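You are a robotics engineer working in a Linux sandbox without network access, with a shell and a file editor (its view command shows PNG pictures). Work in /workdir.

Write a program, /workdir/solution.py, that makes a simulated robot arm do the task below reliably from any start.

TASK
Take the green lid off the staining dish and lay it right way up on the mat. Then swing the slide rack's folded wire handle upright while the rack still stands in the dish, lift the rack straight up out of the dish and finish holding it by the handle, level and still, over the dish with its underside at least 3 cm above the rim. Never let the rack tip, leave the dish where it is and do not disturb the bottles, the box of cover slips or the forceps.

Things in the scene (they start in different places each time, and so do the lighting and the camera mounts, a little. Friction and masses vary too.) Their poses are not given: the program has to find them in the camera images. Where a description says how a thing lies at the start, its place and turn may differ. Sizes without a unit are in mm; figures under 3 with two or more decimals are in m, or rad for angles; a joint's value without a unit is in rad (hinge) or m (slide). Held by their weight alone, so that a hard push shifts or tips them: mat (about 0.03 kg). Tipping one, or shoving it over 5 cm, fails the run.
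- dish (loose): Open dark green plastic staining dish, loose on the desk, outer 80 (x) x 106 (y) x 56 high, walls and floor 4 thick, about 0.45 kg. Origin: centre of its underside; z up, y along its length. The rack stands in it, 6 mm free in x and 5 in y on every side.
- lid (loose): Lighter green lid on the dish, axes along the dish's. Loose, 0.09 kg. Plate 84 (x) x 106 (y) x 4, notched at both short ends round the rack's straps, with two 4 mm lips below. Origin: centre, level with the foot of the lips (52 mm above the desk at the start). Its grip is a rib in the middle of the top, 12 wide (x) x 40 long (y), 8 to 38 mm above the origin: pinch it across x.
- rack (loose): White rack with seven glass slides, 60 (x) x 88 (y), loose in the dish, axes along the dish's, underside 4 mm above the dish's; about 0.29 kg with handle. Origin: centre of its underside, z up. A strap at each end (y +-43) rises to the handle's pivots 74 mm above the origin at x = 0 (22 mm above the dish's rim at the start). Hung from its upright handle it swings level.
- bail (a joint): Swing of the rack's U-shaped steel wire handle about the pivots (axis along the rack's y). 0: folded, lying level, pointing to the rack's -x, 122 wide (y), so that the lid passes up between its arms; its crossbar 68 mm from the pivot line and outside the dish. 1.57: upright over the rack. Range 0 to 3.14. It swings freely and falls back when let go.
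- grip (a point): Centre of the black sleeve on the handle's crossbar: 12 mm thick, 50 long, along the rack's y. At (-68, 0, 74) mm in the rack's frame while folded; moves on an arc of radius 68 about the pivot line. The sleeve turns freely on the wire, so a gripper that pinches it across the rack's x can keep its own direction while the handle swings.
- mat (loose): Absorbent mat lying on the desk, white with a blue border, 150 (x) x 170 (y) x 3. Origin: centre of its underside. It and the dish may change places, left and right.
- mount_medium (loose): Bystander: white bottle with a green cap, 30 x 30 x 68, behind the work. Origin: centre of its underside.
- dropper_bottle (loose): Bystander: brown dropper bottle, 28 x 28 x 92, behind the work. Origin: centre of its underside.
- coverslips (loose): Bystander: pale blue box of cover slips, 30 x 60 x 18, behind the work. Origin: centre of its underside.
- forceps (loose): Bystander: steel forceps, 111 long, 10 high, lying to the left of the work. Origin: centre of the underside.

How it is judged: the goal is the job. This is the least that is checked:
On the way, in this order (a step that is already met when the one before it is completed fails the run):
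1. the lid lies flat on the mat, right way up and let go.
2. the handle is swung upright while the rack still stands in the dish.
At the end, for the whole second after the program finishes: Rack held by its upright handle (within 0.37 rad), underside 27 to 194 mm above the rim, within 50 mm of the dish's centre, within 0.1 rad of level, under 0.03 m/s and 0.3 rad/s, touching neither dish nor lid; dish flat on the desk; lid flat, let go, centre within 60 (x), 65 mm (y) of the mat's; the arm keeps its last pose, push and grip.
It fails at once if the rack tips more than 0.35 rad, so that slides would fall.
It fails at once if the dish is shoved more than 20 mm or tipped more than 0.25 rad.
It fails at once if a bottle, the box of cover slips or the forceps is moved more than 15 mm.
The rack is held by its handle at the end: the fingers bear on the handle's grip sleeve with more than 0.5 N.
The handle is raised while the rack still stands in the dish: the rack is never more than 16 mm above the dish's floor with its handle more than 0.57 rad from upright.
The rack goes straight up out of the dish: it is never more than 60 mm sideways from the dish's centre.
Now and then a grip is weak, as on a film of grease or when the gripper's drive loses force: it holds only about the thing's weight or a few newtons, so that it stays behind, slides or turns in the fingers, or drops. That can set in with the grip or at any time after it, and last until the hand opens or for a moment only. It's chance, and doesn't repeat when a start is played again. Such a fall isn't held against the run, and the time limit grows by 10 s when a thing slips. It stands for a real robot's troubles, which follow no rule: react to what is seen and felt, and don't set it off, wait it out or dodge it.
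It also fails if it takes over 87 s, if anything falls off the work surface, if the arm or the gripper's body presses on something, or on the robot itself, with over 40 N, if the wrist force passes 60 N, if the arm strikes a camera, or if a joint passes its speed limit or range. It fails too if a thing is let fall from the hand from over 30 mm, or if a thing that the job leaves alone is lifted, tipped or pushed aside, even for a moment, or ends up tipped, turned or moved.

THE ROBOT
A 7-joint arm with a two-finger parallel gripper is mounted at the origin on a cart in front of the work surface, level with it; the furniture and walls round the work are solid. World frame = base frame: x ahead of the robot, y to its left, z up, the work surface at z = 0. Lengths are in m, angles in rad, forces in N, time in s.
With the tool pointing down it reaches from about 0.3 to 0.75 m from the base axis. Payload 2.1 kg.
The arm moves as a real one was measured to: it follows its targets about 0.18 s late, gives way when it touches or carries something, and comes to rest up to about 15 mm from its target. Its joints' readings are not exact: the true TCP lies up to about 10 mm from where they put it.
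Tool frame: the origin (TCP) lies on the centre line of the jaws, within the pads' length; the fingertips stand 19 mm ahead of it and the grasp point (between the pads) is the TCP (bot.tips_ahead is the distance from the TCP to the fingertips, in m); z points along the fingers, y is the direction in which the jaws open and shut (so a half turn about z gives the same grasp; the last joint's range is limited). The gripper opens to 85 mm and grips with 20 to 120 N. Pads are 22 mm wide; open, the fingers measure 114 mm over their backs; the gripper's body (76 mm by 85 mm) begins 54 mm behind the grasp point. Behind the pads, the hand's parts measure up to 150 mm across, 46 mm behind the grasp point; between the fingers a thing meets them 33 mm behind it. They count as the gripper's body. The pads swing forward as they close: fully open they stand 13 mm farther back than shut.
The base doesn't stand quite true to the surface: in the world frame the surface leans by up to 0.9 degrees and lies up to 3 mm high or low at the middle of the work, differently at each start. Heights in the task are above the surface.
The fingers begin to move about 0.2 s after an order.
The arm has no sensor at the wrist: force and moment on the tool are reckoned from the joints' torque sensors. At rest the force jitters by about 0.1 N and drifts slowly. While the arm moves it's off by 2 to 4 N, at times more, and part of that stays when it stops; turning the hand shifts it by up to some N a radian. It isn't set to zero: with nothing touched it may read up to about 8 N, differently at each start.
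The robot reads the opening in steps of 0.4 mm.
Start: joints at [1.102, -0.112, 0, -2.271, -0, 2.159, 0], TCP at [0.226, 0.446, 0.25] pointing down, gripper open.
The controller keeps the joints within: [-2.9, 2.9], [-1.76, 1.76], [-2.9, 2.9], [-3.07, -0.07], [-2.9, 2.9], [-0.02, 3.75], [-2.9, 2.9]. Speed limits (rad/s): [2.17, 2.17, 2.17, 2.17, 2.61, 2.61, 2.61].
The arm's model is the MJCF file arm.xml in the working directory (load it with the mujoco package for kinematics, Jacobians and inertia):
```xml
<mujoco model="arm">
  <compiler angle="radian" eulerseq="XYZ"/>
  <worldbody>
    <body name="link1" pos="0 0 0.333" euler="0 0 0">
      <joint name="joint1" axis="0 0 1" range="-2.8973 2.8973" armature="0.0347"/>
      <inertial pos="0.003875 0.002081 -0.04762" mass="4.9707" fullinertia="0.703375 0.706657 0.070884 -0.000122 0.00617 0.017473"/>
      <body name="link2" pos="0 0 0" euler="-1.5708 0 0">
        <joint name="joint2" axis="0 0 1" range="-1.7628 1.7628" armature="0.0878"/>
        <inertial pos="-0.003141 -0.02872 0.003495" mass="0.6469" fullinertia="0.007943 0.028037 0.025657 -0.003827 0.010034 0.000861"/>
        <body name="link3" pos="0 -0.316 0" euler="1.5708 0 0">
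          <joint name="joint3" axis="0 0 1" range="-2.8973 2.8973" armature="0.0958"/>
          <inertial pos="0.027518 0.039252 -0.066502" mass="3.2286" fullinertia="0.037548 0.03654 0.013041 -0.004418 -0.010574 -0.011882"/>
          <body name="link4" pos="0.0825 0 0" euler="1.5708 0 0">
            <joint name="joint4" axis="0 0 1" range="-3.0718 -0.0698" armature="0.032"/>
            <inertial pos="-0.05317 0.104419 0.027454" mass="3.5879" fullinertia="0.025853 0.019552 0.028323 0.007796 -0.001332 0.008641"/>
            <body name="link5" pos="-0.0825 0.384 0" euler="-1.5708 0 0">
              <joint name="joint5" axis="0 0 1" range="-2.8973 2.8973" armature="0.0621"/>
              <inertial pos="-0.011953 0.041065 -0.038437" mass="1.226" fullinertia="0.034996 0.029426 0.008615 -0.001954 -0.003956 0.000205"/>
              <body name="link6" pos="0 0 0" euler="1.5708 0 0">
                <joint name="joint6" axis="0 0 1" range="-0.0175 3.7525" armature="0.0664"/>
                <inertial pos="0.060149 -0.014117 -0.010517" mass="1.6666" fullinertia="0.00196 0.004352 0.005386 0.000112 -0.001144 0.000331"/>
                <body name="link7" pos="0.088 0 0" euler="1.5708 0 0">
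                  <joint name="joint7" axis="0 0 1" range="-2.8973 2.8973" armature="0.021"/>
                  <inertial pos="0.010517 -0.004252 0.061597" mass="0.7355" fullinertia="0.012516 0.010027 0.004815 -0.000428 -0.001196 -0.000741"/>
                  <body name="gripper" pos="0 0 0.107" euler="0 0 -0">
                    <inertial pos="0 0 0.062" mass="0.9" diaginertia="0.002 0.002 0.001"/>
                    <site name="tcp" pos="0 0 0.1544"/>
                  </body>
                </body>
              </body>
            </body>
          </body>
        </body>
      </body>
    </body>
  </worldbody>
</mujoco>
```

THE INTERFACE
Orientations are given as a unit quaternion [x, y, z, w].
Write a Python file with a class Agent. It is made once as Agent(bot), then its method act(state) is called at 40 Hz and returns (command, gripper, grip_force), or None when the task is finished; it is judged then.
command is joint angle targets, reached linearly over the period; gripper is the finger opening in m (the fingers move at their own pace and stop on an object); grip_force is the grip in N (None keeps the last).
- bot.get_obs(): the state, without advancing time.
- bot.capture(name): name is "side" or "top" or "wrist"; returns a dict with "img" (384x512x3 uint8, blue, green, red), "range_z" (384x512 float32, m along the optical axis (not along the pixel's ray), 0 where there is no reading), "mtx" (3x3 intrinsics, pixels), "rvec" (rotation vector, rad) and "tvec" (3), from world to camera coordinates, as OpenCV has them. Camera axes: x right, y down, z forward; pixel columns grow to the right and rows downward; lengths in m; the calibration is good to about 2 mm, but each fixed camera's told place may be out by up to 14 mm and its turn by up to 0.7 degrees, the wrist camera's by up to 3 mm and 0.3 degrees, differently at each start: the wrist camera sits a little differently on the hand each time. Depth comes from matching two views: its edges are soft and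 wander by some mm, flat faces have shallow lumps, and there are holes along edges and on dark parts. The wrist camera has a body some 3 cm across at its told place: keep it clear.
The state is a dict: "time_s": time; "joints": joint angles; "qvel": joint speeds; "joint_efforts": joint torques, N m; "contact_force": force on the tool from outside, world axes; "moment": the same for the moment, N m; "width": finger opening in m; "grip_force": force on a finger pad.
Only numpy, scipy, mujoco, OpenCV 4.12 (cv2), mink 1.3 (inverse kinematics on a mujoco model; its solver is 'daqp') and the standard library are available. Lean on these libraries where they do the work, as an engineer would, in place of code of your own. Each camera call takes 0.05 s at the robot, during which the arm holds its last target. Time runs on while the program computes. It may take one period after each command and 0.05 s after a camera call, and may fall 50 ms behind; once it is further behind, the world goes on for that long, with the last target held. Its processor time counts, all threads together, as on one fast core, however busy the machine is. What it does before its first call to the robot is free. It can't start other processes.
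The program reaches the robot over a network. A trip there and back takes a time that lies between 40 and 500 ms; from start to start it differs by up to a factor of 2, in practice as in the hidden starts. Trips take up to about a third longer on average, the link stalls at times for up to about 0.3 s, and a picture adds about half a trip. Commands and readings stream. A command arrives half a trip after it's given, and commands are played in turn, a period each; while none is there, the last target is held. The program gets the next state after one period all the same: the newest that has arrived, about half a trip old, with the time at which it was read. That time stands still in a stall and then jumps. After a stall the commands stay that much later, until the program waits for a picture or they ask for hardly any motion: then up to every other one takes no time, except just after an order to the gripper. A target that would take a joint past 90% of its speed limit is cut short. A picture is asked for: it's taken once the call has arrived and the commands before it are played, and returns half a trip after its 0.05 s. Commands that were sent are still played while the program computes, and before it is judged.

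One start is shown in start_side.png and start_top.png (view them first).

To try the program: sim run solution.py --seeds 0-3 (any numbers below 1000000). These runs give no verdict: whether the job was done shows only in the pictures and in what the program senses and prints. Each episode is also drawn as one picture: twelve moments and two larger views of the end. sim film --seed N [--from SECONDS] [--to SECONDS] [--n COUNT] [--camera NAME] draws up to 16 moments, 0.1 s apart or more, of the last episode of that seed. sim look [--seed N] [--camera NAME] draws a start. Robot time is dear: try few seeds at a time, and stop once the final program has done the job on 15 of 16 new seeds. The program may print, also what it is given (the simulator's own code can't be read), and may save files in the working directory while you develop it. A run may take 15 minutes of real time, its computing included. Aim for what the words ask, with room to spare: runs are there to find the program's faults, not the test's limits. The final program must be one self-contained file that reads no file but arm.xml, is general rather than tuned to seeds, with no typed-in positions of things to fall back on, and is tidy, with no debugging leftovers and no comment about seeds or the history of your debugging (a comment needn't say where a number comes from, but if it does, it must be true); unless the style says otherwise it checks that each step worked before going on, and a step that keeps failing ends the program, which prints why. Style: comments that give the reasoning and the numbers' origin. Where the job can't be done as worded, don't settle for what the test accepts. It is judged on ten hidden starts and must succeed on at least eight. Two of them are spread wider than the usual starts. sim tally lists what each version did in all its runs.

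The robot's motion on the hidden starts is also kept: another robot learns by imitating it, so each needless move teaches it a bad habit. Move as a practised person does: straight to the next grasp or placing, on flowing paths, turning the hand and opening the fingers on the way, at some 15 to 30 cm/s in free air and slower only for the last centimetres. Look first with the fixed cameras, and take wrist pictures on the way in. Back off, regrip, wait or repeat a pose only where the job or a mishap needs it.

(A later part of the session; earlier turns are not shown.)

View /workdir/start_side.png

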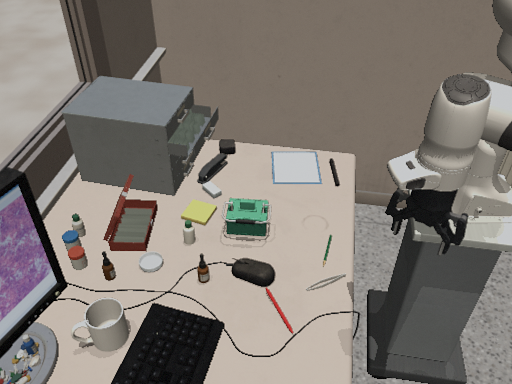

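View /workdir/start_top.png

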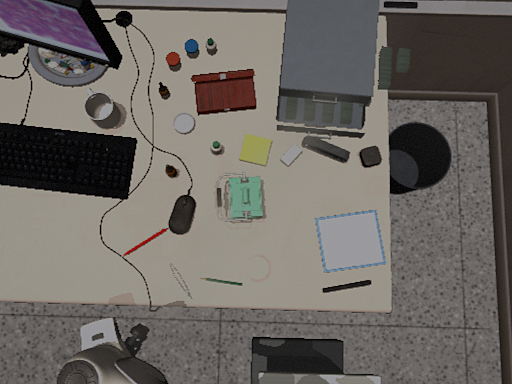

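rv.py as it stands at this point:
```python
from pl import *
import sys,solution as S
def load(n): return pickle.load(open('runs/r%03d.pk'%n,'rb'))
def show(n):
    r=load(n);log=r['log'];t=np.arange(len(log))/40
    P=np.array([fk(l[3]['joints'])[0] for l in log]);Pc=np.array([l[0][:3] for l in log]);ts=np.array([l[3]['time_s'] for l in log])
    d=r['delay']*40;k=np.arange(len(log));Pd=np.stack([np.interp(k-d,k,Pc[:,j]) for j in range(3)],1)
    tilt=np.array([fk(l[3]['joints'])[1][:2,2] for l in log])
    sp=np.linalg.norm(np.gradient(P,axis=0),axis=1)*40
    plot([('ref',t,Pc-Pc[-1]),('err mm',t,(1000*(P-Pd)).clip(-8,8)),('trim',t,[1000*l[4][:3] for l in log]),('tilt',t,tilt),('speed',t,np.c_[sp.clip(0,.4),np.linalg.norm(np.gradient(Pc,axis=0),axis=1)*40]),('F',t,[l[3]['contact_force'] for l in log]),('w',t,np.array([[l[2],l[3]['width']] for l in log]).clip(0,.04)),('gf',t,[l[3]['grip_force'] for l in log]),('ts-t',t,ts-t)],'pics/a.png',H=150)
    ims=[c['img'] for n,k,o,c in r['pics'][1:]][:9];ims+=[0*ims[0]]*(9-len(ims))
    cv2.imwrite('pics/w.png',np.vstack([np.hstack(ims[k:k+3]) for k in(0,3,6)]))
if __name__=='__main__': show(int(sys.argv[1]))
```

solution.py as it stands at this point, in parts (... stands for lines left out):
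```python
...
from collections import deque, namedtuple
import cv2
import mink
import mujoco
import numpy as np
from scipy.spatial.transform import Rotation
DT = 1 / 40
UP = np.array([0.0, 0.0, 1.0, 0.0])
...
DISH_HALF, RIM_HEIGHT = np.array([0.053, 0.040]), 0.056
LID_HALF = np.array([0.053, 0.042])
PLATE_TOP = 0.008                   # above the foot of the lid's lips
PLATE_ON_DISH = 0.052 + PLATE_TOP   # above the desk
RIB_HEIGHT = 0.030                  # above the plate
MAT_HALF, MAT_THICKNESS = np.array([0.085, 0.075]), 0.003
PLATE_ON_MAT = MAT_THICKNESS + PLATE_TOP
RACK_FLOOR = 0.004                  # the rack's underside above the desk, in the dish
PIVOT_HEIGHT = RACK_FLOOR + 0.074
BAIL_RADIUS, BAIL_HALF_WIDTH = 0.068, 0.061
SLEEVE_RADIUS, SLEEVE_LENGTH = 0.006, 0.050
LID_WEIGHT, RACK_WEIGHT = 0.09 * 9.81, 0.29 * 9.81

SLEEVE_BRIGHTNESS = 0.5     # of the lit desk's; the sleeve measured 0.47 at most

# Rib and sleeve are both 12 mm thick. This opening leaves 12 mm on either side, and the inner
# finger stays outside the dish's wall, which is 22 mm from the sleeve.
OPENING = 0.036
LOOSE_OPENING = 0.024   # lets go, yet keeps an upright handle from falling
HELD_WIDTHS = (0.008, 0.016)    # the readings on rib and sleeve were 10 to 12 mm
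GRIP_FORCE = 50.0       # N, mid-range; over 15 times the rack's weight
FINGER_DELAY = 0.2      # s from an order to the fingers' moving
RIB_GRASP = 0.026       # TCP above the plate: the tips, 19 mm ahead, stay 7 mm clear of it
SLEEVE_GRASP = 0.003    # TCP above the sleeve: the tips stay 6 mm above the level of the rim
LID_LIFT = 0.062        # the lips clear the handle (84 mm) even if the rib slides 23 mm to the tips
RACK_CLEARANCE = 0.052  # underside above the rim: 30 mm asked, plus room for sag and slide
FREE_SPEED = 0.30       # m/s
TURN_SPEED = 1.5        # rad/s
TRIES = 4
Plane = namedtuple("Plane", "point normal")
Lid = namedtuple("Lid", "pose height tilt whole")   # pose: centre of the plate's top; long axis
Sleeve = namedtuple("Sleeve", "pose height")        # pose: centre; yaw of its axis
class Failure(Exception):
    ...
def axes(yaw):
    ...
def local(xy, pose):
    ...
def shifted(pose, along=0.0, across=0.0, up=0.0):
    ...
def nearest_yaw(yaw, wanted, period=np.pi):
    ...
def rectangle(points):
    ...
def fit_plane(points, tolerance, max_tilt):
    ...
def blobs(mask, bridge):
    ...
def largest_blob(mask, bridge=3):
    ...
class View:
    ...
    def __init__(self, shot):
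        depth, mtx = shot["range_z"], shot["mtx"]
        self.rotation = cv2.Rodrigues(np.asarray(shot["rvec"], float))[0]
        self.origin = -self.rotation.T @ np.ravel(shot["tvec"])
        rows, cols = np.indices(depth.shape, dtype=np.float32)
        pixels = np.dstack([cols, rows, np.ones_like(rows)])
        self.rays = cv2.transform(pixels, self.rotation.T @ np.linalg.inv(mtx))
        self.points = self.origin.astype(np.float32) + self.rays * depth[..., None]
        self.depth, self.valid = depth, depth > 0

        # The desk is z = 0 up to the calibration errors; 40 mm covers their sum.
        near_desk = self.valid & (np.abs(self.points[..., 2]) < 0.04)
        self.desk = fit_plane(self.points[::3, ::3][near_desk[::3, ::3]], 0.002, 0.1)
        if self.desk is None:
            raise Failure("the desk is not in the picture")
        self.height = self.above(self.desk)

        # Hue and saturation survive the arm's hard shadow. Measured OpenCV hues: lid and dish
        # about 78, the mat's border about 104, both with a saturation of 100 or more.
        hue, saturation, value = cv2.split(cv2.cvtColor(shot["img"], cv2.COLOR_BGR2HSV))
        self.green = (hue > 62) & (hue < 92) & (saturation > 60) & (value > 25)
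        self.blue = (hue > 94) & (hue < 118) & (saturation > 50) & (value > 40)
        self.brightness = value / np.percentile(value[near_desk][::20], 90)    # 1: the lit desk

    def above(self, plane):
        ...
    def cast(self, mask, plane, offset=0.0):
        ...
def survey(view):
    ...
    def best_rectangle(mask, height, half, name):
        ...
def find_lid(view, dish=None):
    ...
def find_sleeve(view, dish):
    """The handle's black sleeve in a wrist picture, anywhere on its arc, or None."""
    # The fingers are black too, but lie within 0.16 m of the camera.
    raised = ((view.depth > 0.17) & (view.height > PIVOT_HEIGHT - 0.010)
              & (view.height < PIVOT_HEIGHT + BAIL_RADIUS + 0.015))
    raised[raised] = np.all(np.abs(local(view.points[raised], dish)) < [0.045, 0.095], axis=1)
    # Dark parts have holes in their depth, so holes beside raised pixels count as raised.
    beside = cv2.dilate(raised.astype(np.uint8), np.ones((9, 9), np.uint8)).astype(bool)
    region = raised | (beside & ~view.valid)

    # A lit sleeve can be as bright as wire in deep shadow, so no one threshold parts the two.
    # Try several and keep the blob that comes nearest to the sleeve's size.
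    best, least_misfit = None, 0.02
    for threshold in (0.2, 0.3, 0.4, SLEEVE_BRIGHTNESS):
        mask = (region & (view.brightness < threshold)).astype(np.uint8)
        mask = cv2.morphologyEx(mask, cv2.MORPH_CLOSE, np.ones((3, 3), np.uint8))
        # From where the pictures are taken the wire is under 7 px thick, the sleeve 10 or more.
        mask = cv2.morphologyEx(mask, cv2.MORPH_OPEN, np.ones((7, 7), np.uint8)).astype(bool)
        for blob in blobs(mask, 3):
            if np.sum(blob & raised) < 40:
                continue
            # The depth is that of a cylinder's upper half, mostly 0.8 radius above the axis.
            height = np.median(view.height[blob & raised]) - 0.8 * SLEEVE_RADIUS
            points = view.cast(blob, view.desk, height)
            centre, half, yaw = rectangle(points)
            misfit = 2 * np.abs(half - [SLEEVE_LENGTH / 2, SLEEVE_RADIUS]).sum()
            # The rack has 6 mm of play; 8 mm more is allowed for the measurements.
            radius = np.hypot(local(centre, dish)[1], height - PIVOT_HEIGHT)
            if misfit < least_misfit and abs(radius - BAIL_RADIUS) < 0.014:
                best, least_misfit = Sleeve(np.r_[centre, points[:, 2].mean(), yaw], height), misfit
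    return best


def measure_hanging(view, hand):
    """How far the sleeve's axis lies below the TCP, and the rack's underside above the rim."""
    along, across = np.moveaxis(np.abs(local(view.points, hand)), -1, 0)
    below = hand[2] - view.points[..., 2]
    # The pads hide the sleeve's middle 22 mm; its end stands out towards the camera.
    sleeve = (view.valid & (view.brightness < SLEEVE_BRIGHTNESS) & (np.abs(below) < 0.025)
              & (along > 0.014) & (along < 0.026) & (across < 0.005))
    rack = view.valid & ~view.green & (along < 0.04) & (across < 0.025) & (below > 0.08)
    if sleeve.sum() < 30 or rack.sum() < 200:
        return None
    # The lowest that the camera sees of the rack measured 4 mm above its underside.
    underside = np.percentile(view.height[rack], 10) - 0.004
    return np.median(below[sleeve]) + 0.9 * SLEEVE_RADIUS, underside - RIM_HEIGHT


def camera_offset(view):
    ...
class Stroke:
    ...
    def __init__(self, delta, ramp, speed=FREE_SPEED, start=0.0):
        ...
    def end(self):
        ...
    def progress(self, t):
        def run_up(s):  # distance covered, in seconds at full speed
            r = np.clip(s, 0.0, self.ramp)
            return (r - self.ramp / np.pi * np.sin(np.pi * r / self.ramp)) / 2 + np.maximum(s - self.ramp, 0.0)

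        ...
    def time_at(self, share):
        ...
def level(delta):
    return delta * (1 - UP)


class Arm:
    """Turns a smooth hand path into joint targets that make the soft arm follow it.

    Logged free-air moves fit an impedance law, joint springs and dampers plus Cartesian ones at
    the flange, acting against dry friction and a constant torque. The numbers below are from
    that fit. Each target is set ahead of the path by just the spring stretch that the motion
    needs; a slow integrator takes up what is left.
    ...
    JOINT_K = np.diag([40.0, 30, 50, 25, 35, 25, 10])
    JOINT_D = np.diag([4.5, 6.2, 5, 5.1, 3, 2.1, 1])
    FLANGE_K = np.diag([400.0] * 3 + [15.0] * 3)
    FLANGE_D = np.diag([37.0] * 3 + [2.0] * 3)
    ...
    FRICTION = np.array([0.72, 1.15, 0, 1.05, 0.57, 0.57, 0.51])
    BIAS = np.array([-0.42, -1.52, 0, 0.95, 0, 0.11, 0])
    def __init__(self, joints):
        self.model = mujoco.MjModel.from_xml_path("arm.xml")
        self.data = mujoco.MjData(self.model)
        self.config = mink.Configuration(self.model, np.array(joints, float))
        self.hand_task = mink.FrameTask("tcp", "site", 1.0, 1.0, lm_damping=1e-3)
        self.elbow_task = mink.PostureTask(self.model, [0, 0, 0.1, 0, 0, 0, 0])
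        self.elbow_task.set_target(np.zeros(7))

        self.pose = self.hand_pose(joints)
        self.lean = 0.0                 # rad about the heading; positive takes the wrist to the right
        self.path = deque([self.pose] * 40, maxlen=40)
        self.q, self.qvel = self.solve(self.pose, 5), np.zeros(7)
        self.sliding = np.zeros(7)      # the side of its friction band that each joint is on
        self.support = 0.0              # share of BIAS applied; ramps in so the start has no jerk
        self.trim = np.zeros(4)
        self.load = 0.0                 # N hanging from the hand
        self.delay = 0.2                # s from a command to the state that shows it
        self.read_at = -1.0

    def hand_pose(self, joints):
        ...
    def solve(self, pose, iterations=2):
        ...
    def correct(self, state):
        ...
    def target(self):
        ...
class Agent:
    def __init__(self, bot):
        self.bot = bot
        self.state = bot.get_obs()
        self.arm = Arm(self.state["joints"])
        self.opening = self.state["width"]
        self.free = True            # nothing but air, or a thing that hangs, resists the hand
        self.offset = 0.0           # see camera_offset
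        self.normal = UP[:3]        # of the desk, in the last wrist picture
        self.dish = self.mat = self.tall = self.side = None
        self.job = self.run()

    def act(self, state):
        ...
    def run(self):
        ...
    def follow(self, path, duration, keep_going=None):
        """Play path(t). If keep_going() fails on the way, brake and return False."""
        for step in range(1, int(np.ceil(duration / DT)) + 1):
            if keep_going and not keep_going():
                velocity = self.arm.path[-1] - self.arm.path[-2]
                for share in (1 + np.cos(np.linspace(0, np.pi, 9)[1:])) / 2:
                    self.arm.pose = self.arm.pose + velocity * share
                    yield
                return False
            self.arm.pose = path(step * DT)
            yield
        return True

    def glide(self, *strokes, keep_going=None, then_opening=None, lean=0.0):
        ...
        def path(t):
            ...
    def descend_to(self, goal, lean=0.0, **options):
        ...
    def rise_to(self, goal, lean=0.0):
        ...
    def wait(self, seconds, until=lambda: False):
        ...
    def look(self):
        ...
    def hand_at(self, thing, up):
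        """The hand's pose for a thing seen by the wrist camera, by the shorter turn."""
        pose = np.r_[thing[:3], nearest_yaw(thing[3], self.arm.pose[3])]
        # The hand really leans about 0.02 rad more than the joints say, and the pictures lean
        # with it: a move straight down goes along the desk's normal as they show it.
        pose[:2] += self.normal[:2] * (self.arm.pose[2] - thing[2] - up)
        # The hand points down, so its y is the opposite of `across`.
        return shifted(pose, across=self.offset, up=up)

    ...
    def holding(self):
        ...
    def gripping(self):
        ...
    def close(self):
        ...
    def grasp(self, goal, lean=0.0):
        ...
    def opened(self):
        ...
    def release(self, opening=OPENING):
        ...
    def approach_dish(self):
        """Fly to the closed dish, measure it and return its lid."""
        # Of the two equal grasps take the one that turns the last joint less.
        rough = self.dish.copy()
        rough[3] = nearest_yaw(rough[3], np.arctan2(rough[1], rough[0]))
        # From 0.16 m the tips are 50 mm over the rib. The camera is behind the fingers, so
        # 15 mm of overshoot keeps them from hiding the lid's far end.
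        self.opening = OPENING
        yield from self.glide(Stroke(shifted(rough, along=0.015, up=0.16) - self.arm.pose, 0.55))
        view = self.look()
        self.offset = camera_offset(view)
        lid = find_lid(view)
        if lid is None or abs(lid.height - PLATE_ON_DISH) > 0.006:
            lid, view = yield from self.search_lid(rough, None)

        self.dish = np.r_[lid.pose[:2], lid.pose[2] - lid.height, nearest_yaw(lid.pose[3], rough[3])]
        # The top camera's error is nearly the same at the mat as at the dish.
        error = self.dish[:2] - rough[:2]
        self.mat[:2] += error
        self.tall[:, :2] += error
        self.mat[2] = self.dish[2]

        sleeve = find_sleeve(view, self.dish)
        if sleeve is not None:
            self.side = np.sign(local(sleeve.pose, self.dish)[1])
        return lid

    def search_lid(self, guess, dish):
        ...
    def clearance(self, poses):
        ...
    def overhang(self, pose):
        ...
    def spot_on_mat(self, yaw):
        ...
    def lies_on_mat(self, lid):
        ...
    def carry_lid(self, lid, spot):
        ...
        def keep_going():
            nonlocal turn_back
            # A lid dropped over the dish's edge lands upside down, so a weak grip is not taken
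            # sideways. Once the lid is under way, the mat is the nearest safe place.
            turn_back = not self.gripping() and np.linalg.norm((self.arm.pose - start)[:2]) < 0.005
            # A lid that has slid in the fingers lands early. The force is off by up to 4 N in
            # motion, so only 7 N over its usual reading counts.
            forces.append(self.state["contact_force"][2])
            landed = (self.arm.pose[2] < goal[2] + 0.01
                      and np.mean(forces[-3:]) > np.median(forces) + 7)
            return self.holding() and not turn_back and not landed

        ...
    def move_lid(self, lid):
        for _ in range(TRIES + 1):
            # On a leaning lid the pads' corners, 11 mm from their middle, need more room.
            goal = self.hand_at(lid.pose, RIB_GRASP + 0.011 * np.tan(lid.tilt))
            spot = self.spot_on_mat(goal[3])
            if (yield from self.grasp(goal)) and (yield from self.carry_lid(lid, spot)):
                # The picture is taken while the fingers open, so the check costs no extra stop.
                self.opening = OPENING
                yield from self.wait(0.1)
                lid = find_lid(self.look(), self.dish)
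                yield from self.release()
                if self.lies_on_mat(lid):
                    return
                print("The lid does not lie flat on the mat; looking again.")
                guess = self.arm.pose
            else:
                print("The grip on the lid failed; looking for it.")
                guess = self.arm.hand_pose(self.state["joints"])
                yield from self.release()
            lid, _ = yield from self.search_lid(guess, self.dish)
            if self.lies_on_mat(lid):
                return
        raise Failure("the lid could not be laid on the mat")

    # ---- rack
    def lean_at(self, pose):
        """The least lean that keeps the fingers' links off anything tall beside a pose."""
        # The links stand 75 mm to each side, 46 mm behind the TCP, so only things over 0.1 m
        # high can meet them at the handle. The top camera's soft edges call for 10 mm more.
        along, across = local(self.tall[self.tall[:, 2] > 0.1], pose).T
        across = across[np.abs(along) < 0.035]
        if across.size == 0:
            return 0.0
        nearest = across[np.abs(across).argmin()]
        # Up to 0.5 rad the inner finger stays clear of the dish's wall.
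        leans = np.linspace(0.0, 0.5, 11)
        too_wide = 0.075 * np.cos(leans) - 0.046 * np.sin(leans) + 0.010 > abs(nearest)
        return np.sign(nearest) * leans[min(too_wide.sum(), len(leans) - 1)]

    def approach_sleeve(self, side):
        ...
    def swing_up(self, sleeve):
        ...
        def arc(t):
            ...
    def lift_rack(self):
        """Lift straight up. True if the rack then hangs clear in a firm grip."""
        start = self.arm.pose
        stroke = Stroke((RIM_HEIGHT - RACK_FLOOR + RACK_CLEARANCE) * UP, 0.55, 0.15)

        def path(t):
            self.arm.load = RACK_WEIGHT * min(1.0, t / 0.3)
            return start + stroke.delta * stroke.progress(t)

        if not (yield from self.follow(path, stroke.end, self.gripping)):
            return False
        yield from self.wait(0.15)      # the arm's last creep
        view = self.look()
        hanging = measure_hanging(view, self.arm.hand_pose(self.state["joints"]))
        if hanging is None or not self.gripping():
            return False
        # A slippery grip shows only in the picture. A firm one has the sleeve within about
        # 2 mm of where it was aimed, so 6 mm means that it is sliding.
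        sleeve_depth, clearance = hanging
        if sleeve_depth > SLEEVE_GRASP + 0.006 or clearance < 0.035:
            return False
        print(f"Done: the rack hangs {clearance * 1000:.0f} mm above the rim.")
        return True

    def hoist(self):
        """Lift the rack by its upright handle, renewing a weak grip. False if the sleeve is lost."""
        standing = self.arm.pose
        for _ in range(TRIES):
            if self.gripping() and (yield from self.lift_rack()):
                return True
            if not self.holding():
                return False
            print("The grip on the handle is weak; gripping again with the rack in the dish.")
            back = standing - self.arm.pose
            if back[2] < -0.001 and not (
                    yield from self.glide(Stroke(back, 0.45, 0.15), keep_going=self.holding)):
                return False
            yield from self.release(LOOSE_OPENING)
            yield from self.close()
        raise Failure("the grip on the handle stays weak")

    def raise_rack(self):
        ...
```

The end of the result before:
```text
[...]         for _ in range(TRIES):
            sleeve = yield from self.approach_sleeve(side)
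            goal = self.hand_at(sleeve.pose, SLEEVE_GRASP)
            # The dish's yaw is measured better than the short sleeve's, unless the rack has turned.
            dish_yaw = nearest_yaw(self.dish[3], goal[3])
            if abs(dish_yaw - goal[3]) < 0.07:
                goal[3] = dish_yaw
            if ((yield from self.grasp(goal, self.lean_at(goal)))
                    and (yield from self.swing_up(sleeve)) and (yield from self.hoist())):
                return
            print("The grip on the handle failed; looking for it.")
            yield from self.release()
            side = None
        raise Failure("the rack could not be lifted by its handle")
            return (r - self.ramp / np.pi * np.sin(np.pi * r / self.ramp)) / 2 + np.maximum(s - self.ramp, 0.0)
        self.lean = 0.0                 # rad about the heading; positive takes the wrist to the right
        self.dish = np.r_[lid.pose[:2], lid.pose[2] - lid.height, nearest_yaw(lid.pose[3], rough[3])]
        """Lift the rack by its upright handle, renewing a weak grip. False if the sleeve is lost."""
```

```bash
cd /workdir; python - <<'E'
s=open('solution.py').read()
def rep(a,b):
    global s
    assert s.count(a)==1,a
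    s=s.replace(a,b)
rep('''                guess = self.arm.hand_pose(self.state["joints"])
                yield from self.release()
''','''                guess = self.arm.hand_pose(self.state["joints"])
                yield from self.release()
                # A lid that stayed behind is still right under the fingers: no need to back off.
                lid = find_lid(self.look(), self.dish)
                if (lid is not None and lid.tilt < 0.06 and not self.lies_on_mat(lid)
                        and np.abs(local(lid.pose, self.arm.pose)).max() < 0.008):
                    continue
''')
rep('''                for share in (1 + np.cos(np.linspace(0, np.pi, 9)[1:])) / 2:
''','''                # From 0.075 s when creeping to 0.2 s at full speed.
                periods = 3 + round(5 * np.linalg.norm(velocity[:3]) / DT / FREE_SPEED)
                for share in (1 + np.cos(np.linspace(0, np.pi, periods + 1)[1:])) / 2:
''')
rep('''        stroke = Stroke((RIM_HEIGHT - RACK_FLOOR + RACK_CLEARANCE) * UP, 0.55, 0.15)
''','''        # A gentle start sets the rack swinging least, and lets a failing grip be felt before the
        # sleeve has slid the 16 mm to the tips.
        stroke = Stroke((RIM_HEIGHT - RACK_FLOOR + RACK_CLEARANCE) * UP, 0.7, 0.15)
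''')
rep("edge lands upside down, so a weak grip is not taken\n            # sideways.","edge may land upside down, so a weak grip is not taken\n            # sideways.")
rep("# nothing but air, or a thing that hangs, resists the hand","# the hand is in free air")
rep('''            return (r - self.ramp / np.pi * np.sin(np.pi * r / self.ramp)) / 2 + np.maximum(s - self.ramp, 0.0)
''','''            in_ramp = (r - self.ramp / np.pi * np.sin(np.pi * r / self.ramp)) / 2
            return in_ramp + np.maximum(s - self.ramp, 0.0)
''')
rep("# rad about the heading; positive takes the wrist to the right","# rad about the heading; positive: wrist to the right")
rep('''        self.dish = np.r_[lid.pose[:2], lid.pose[2] - lid.height, nearest_yaw(lid.pose[3], rough[3])]
''','''        self.dish = shifted(lid.pose, up=-lid.height)
        self.dish[3] = nearest_yaw(lid.pose[3], rough[3])
''')
rep('"""Lift the rack by its upright handle, renewing a weak grip. False if the sleeve is lost."""','"""Lift the rack by its upright handle, renewing a weak grip. False if it is lost."""')
rep('''The numbers below are from
    that fit. Each target is set ahead of the path by just the spring stretch that the motion
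    needs; a slow integrator takes up what is left.''','''The stiffnesses and the
    flange's damping are round values that suit those logs; the damping, friction and bias of
    joints 1, 2, 4, 6 and 7 were fitted with them. Each target is set ahead of the path by just
    the spring stretch that the motion needs; a slow integrator takes up what is left.''')
rep("both with a saturation of 100 or more","both with saturations of about 90 to 160")
rep("the sleeve measured 0.47 at most","the sleeve measured up to about 0.47")
rep("# From where the pictures are taken the wire is under 7 px thick, the sleeve 10 or more.","# The sleeve is 10 px or more thick in these pictures, the wire under half as much.")
rep("The hand really leans about 0.02 rad more than the joints say, and the pictures lean\n        # with it:","The hand is typically 0.02 rad off what the joints say, and the pictures lean\n        # with it:")
rep("# The lowest that the camera sees of the rack measured 4 mm above its underside.","# At a known lift, the lowest tenth of the rack's points reached 4 mm above its underside.")
rep("# Up to 0.5 rad the inner finger stays clear of the dish's wall.","# By the hand's sizes, the inner finger clears the dish's wall up to 0.5 rad.")
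rep("LID_WEIGHT, RACK_WEIGHT = 0.09 * 9.81, 0.29 * 9.81","LID_WEIGHT, RACK_WEIGHT = 0.09 * 9.81, 0.29 * 9.81     # N")
open('solution.py','w').write(s)
E
awk 'length>100' solution.py; sim run solution.py --seeds 2000-2007 | grep -v '^  printed'
```

```text
seed 2000: ran (13.72 s)
  peaks (forces smoothed over 0.04 s; joint_speed as a share of its limit): {'wrist_N': 6.6, 'joint_speed': 0.3}
    Done: the rack hangs 52 mm above the rim.
seed 2001: ran (14.75 s)
  peaks (forces smoothed over 0.04 s; joint_speed as a share of its limit): {'wrist_N': 3.21, 'joint_speed': 0.31}
    Done: the rack hangs 52 mm above the rim.
seed 2002: ran (14.73 s)
  peaks (forces smoothed over 0.04 s; joint_speed as a share of its limit): {'wrist_N': 6.46, 'joint_speed': 0.33}
    Done: the rack hangs 51 mm above the rim.
seed 2003: ran (14.13 s)
  peaks (forces smoothed over 0.04 s; joint_speed as a share of its limit): {'wrist_N': 4.86, 'joint_speed': 0.32}
    Done: the rack hangs 53 mm above the rim.
seed 2004: ran (13.68 s)
  peaks (forces smoothed over 0.04 s; joint_speed as a share of its limit): {'wrist_N': 5.69, 'joint_speed': 0.31}
    Done: the rack hangs 51 mm above the rim.
seed 2005: ran (14.01 s)
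  peaks (forces smoothed over 0.04 s; joint_speed as a share of its limit): {'wrist_N': 6.73, 'joint_speed': 0.37}
    Done: the rack hangs 53 mm above the rim.
seed 2006: ran (13.55 s)
  peaks (forces smoothed over 0.04 s; joint_speed as a share of its limit): {'wrist_N': 6.69, 'joint_speed': 0.35}
    Done: the rack hangs 51 mm above the rim.
seed 2007: ran (14.08 s)
  peaks (forces smoothed over 0.04 s; joint_speed as a share of its limit): {'wrist_N': 6.65, 'joint_speed': 0.32}
    Done: the rack hangs 52 mm above the rim.
seed 2000 drawn, picture: /workdir/pics/film_44_2000.png
seed 2001 drawn, picture: /workdir/pics/film_44_2001.png
seed 2002 drawn, picture: /workdir/pics/film_44_2002.png
seed 2003 drawn, picture: /workdir/pics/film_44_2003.png
seed 2004 drawn, picture: /workdir/pics/film_44_2004.png
seed 2005 drawn, picture: /workdir/pics/film_44_2005.png
seed 2006 drawn, picture: /workdir/pics/film_44_2006.png
seed 2007 drawn, picture: /workdir/pics/film_44_2007.png
8 run
```

```bash
cd /workdir; sim run solution.py --seeds 2008-2015 | grep -v '^  printed' | grep -v drawn; sim tally | tail -3; python - <<'E'
import cv2,glob,numpy as np
ims=[]
for s in range(2000,2016):
    im=cv2.imread(glob.glob(f'pics/film_*_{s}.png')[0]);t=np.hstack([cv2.resize(im[450:675,900:1200][20:170,60:240],(270,225),interpolation=cv2.INTER_CUBIC),cv2.resize(im[675:,:600],(300,225),interpolation=cv2.INTER_AREA),cv2.resize(im[775:1050,780:1120],(278,225),interpolation=cv2.INTER_AREA)]);cv2.putText(t,str(s),(4,220),0,.6,(0,0,255),2);ims.append(t)
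cv2.imwrite('pics/m.png',np.vstack([np.hstack(ims[k:k+2]) for k in range(0,16,2)]))
E
```

View /workdir/pics/m.png

```text
seed 2008: ran (14.39 s)
  peaks (forces smoothed over 0.04 s; joint_speed as a share of its limit): {'wrist_N': 4.83, 'joint_speed': 0.3}
    Done: the rack hangs 53 mm above the rim.
seed 2009: ran (13.71 s)
  peaks (forces smoothed over 0.04 s; joint_speed as a share of its limit): {'wrist_N': 3.81, 'joint_speed': 0.32}
    Done: the rack hangs 53 mm above the rim.
seed 2010: ran (13.71 s)
  peaks (forces smoothed over 0.04 s; joint_speed as a share of its limit): {'wrist_N': 6.11, 'joint_speed': 0.33}
    Done: the rack hangs 54 mm above the rim.
seed 2011: ran (14.52 s)
  peaks (forces smoothed over 0.04 s; joint_speed as a share of its limit): {'wrist_N': 3.82, 'joint_speed': 0.34}
    Done: the rack hangs 52 mm above the rim.
seed 2012: ran (13.84 s)
  peaks (forces smoothed over 0.04 s; joint_speed as a share of its limit): {'wrist_N': 4.28, 'joint_speed': 0.31}
    Done: the rack hangs 49 mm above the rim.
seed 2013: ran (13.86 s)
  peaks (forces smoothed over 0.04 s; joint_speed as a share of its limit): {'wrist_N': 6.91, 'joint_speed': 0.3}
    Done: the rack hangs 50 mm above the rim.
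seed 2014: ran (14.51 s)
  peaks (forces smoothed over 0.04 s; joint_speed as a share of its limit): {'wrist_N': 3.97, 'joint_speed': 0.29}
    Done: the rack hangs 52 mm above the rim.
seed 2015: ran (13.47 s)
  peaks (forces smoothed over 0.04 s; joint_speed as a share of its limit): {'wrist_N': 4.32, 'joint_speed': 0.31}
    Done: the rack hangs 50 mm above the rim.
8 run
version 12, inj.py: 1 runs, on seeds 16; peak wrist force 6 N, highest fall 0 mm, largest shift of a thing to be left alone 0 mm
version 13, inj.py: 1 runs, on seeds 17; peak wrist force 5 N, highest fall 0 mm, largest shift of a thing to be left alone 0 mm
version 14, solution.py as it stands: 16 runs, on seeds 2000-2015; peak wrist force 7 N, highest fall 0 mm, largest shift of a thing to be left alone 0 mm
```

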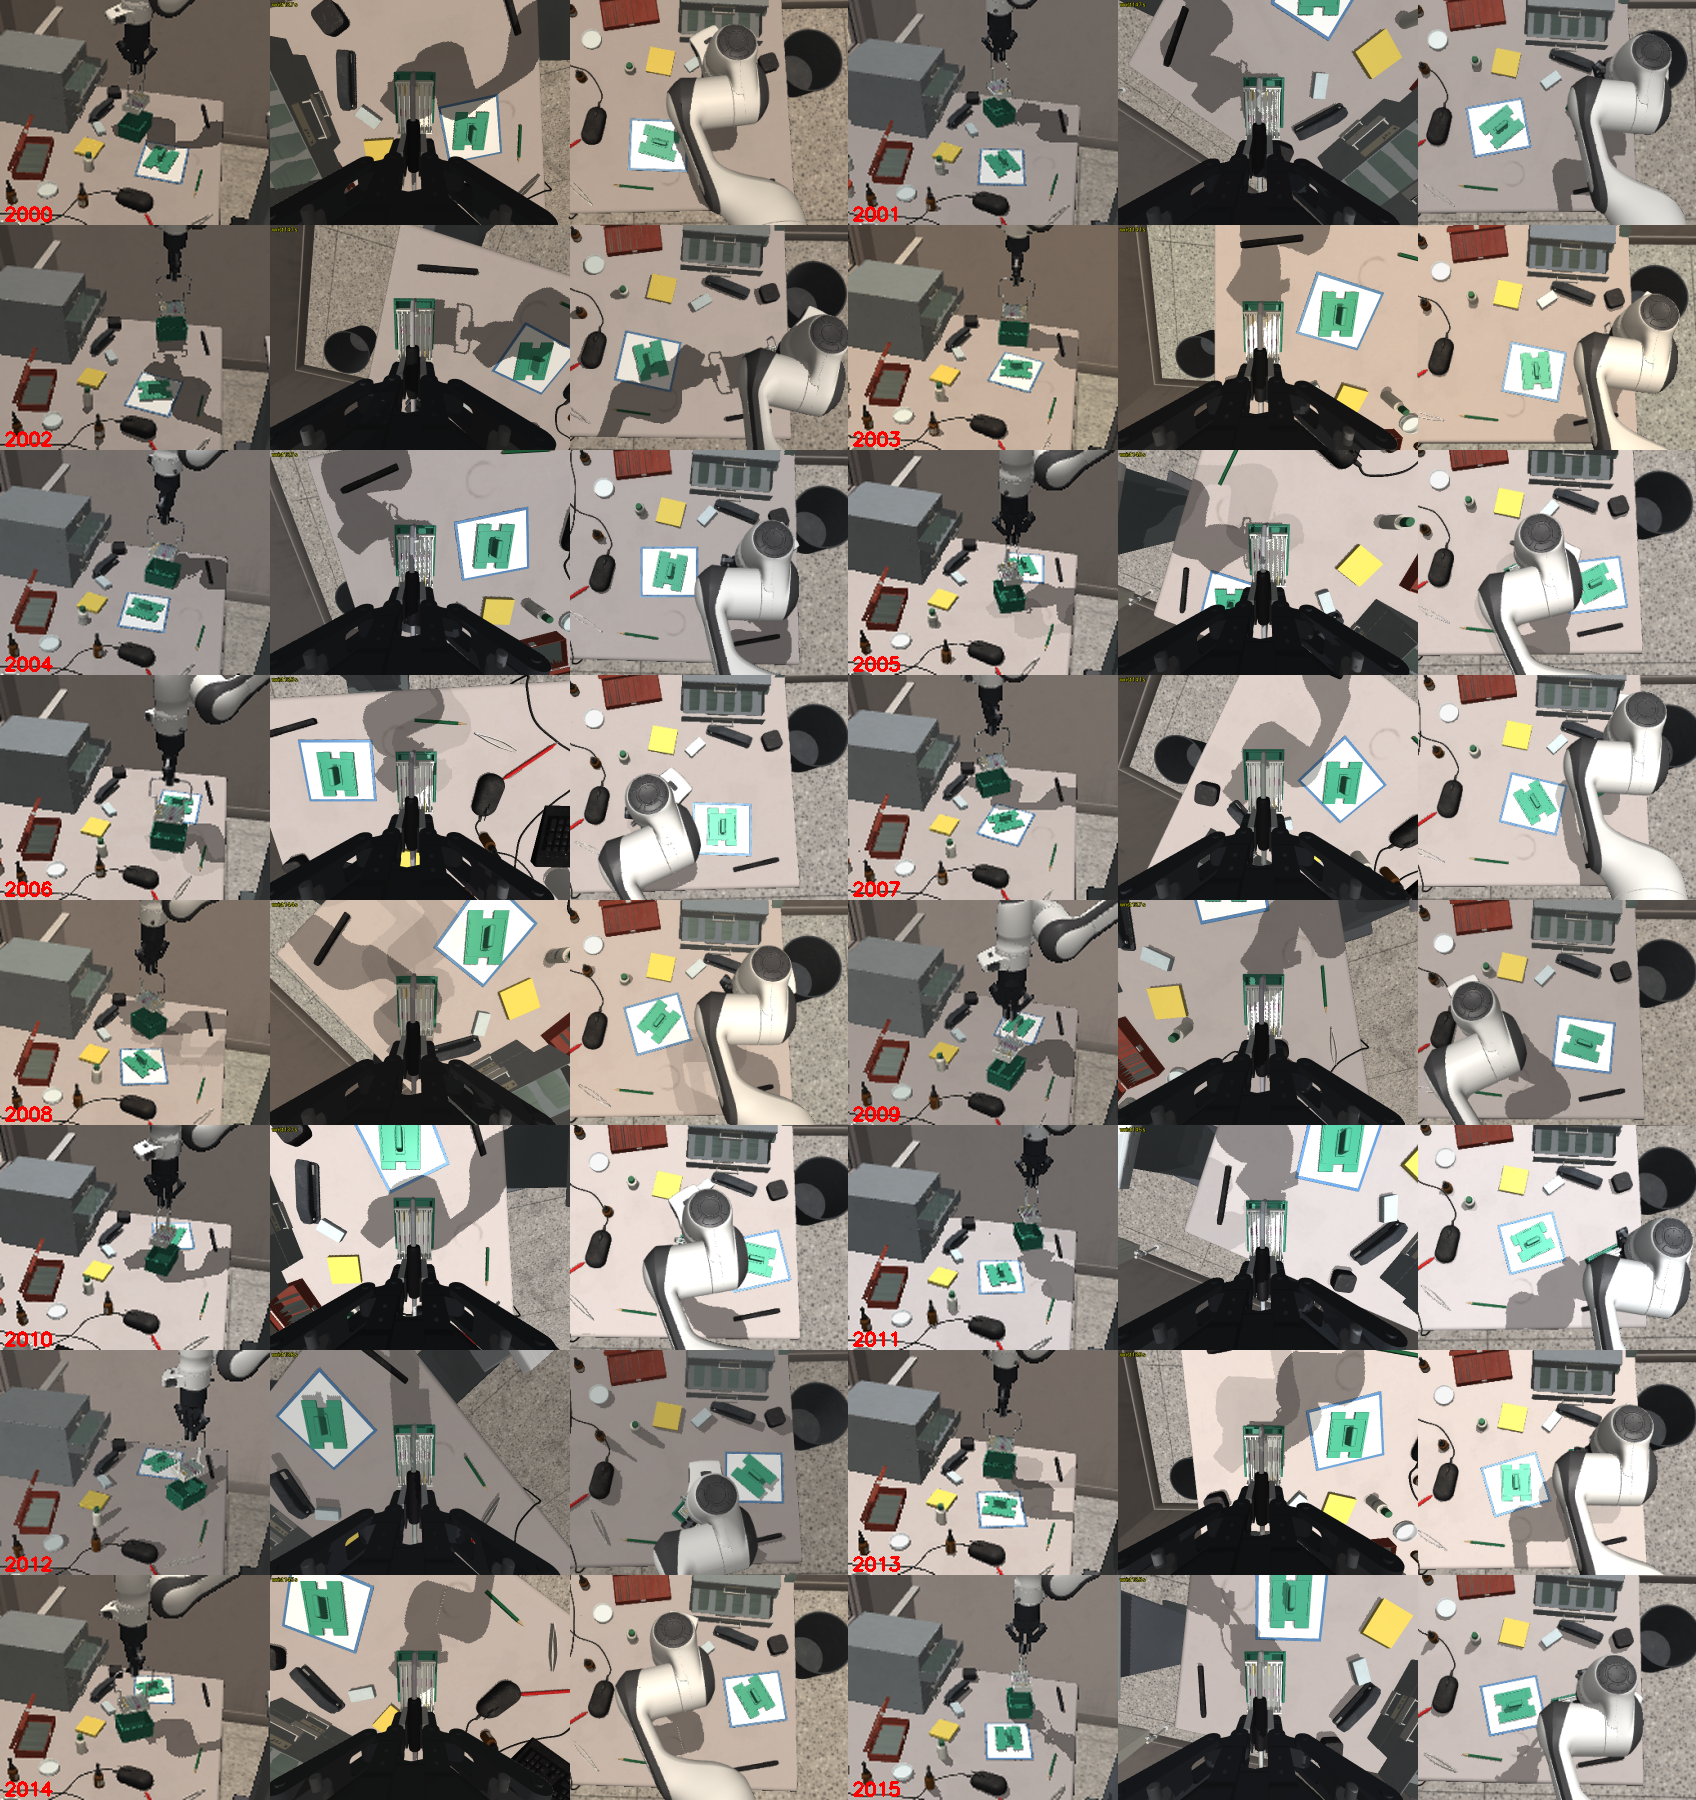

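```bash
cd /workdir; cat > t7.py <<'E'
from rv import *
r=load(26);P=[c for n,k,o,c in r['pics']];st0=r['log'][0][3]
class Bot:
    n=0;st=dict(st0)
    def get_obs(s): return s.st
    def capture(s,name): s.n+=1;print('picture',s.n,'hand z %.3f'%a.arm.pose[2]);return P[[0,1,1,3,4,5][s.n-1]]
b=Bot();a=S.Agent(b);w=.085;weak=None;z0=None
for k in range(1200):
    out=a.act(b.st)
    if out is None: break
    z=a.arm.pose[2];floor=.011
    if weak is None and w<.012 and z>.098: weak=True
    if weak and out[1]>0: weak=False
    if weak: floor=0
    w=w+np.clip(max(out[1],floor)-w,-.0035,.0035)
    b.st=dict(st0,time_s=k/40,joints=a.arm.q,width=w,grip_force=50. if w<.012 and not weak else 0.)
print('ticks',k)
E
python t7.py; mkdir -p dev; mv a?.py t?.py v.py v2.py pl.py rv.py sw.py grab.py sysid.py dev.py inj.py *.txt data runs looks dev/; rm -rf __pycache__; ls; sim tally | tail -1; grep -n -i 'seed\|debug\|open(' solution.py
```

```text
picture 1 hand z 0.249
picture 2 hand z 0.160
The grip on the lid failed; looking for it.
picture 3 hand z 0.102
The grip on the lid failed; looking for it.
picture 4 hand z 0.043
picture 5 hand z 0.210
picture 6 hand z 0.260
picture 7 hand z 0.310
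arm.xml
dev
pics
solution.py
start_side.png
start_top.png
version 14, solution.py as it stands: 16 runs, on seeds 2000-2015; peak wrist force 7 N, highest fall 0 mm, largest shift of a thing to be left alone 0 mm
Traceback (most recent call last):
  File "/workdir/t7.py", line 9, in <module>
    out=a.act(b.st)
  File "/workdir/solution.py", line 421, in act
    next(self.job)
    ~~~~^^^^^^^^^^
  File "/workdir/solution.py", line 436, in run
    yield from self.move_lid(lid)
  File "/workdir/solution.py", line 695, in move_lid
    lid, _ = yield from self.search_lid(guess, self.dish)
             ^^^^^^^^^^^^^^^^^^^^^^^^^^^^^^^^^^^^^^^^^^^^
  File "/workdir/solution.py", line 582, in search_lid
    view = self.look()
  File "/workdir/solution.py", line 496, in look
    view = View(self.bot.capture("wrist"))
                ~~~~~~~~~~~~~~~~^^^^^^^^^
  File "/workdir/t7.py", line 6, in capture
    def capture(s,name): s.n+=1;print('picture',s.n,'hand z %.3f'%a.arm.pose[2]);return P[[0,1,1,3,4,5][s.n-1]]
                                                                                          ~~~~~~~~~~~~~^^^^^^^
IndexError: list index out of range
```

```bash
cd /workdir/dev; cp ../arm.xml .; sed -i 's/^for k in range(1200):/Q=[.085]*9\nfor k in range(1200):/; s/    z=a.arm.pose\[2\];floor/    Q.append(out[1]);out=(0,Q.pop(0));z=a.arm.pose[2];floor/' t7.py; PYTHONPATH=.. python t7.py; rm -rf ../__pycache__; cd ..; sim tally | tail -1
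```

```text
version 14, solution.py as it stands: 16 runs, on seeds 2000-2015; peak wrist force 7 N, highest fall 0 mm, largest shift of a thing to be left alone 0 mm
Traceback (most recent call last):
  File "/workdir/dev/t7.py", line 1, in <module>
    from rv import *
  File "/workdir/dev/rv.py", line 1, in <module>
    from pl import *
  File "/workdir/dev/pl.py", line 1, in <module>
    import numpy as np,cv2,mujoco,pickle
ModuleNotFoundError: No module named 'cv2'
```

```bash
cd /workdir/dev; PYTHONPATH=..:$PYTHONPATH python -B t7.py
```

```text
picture 1 hand z 0.249
picture 2 hand z 0.160
The grip on the lid failed; looking for it.
picture 3 hand z 0.102
picture 4 hand z 0.042
picture 5 hand z 0.149
picture 6 hand z 0.261
Done: the rack hangs 50 mm above the rim.
ticks 507
```

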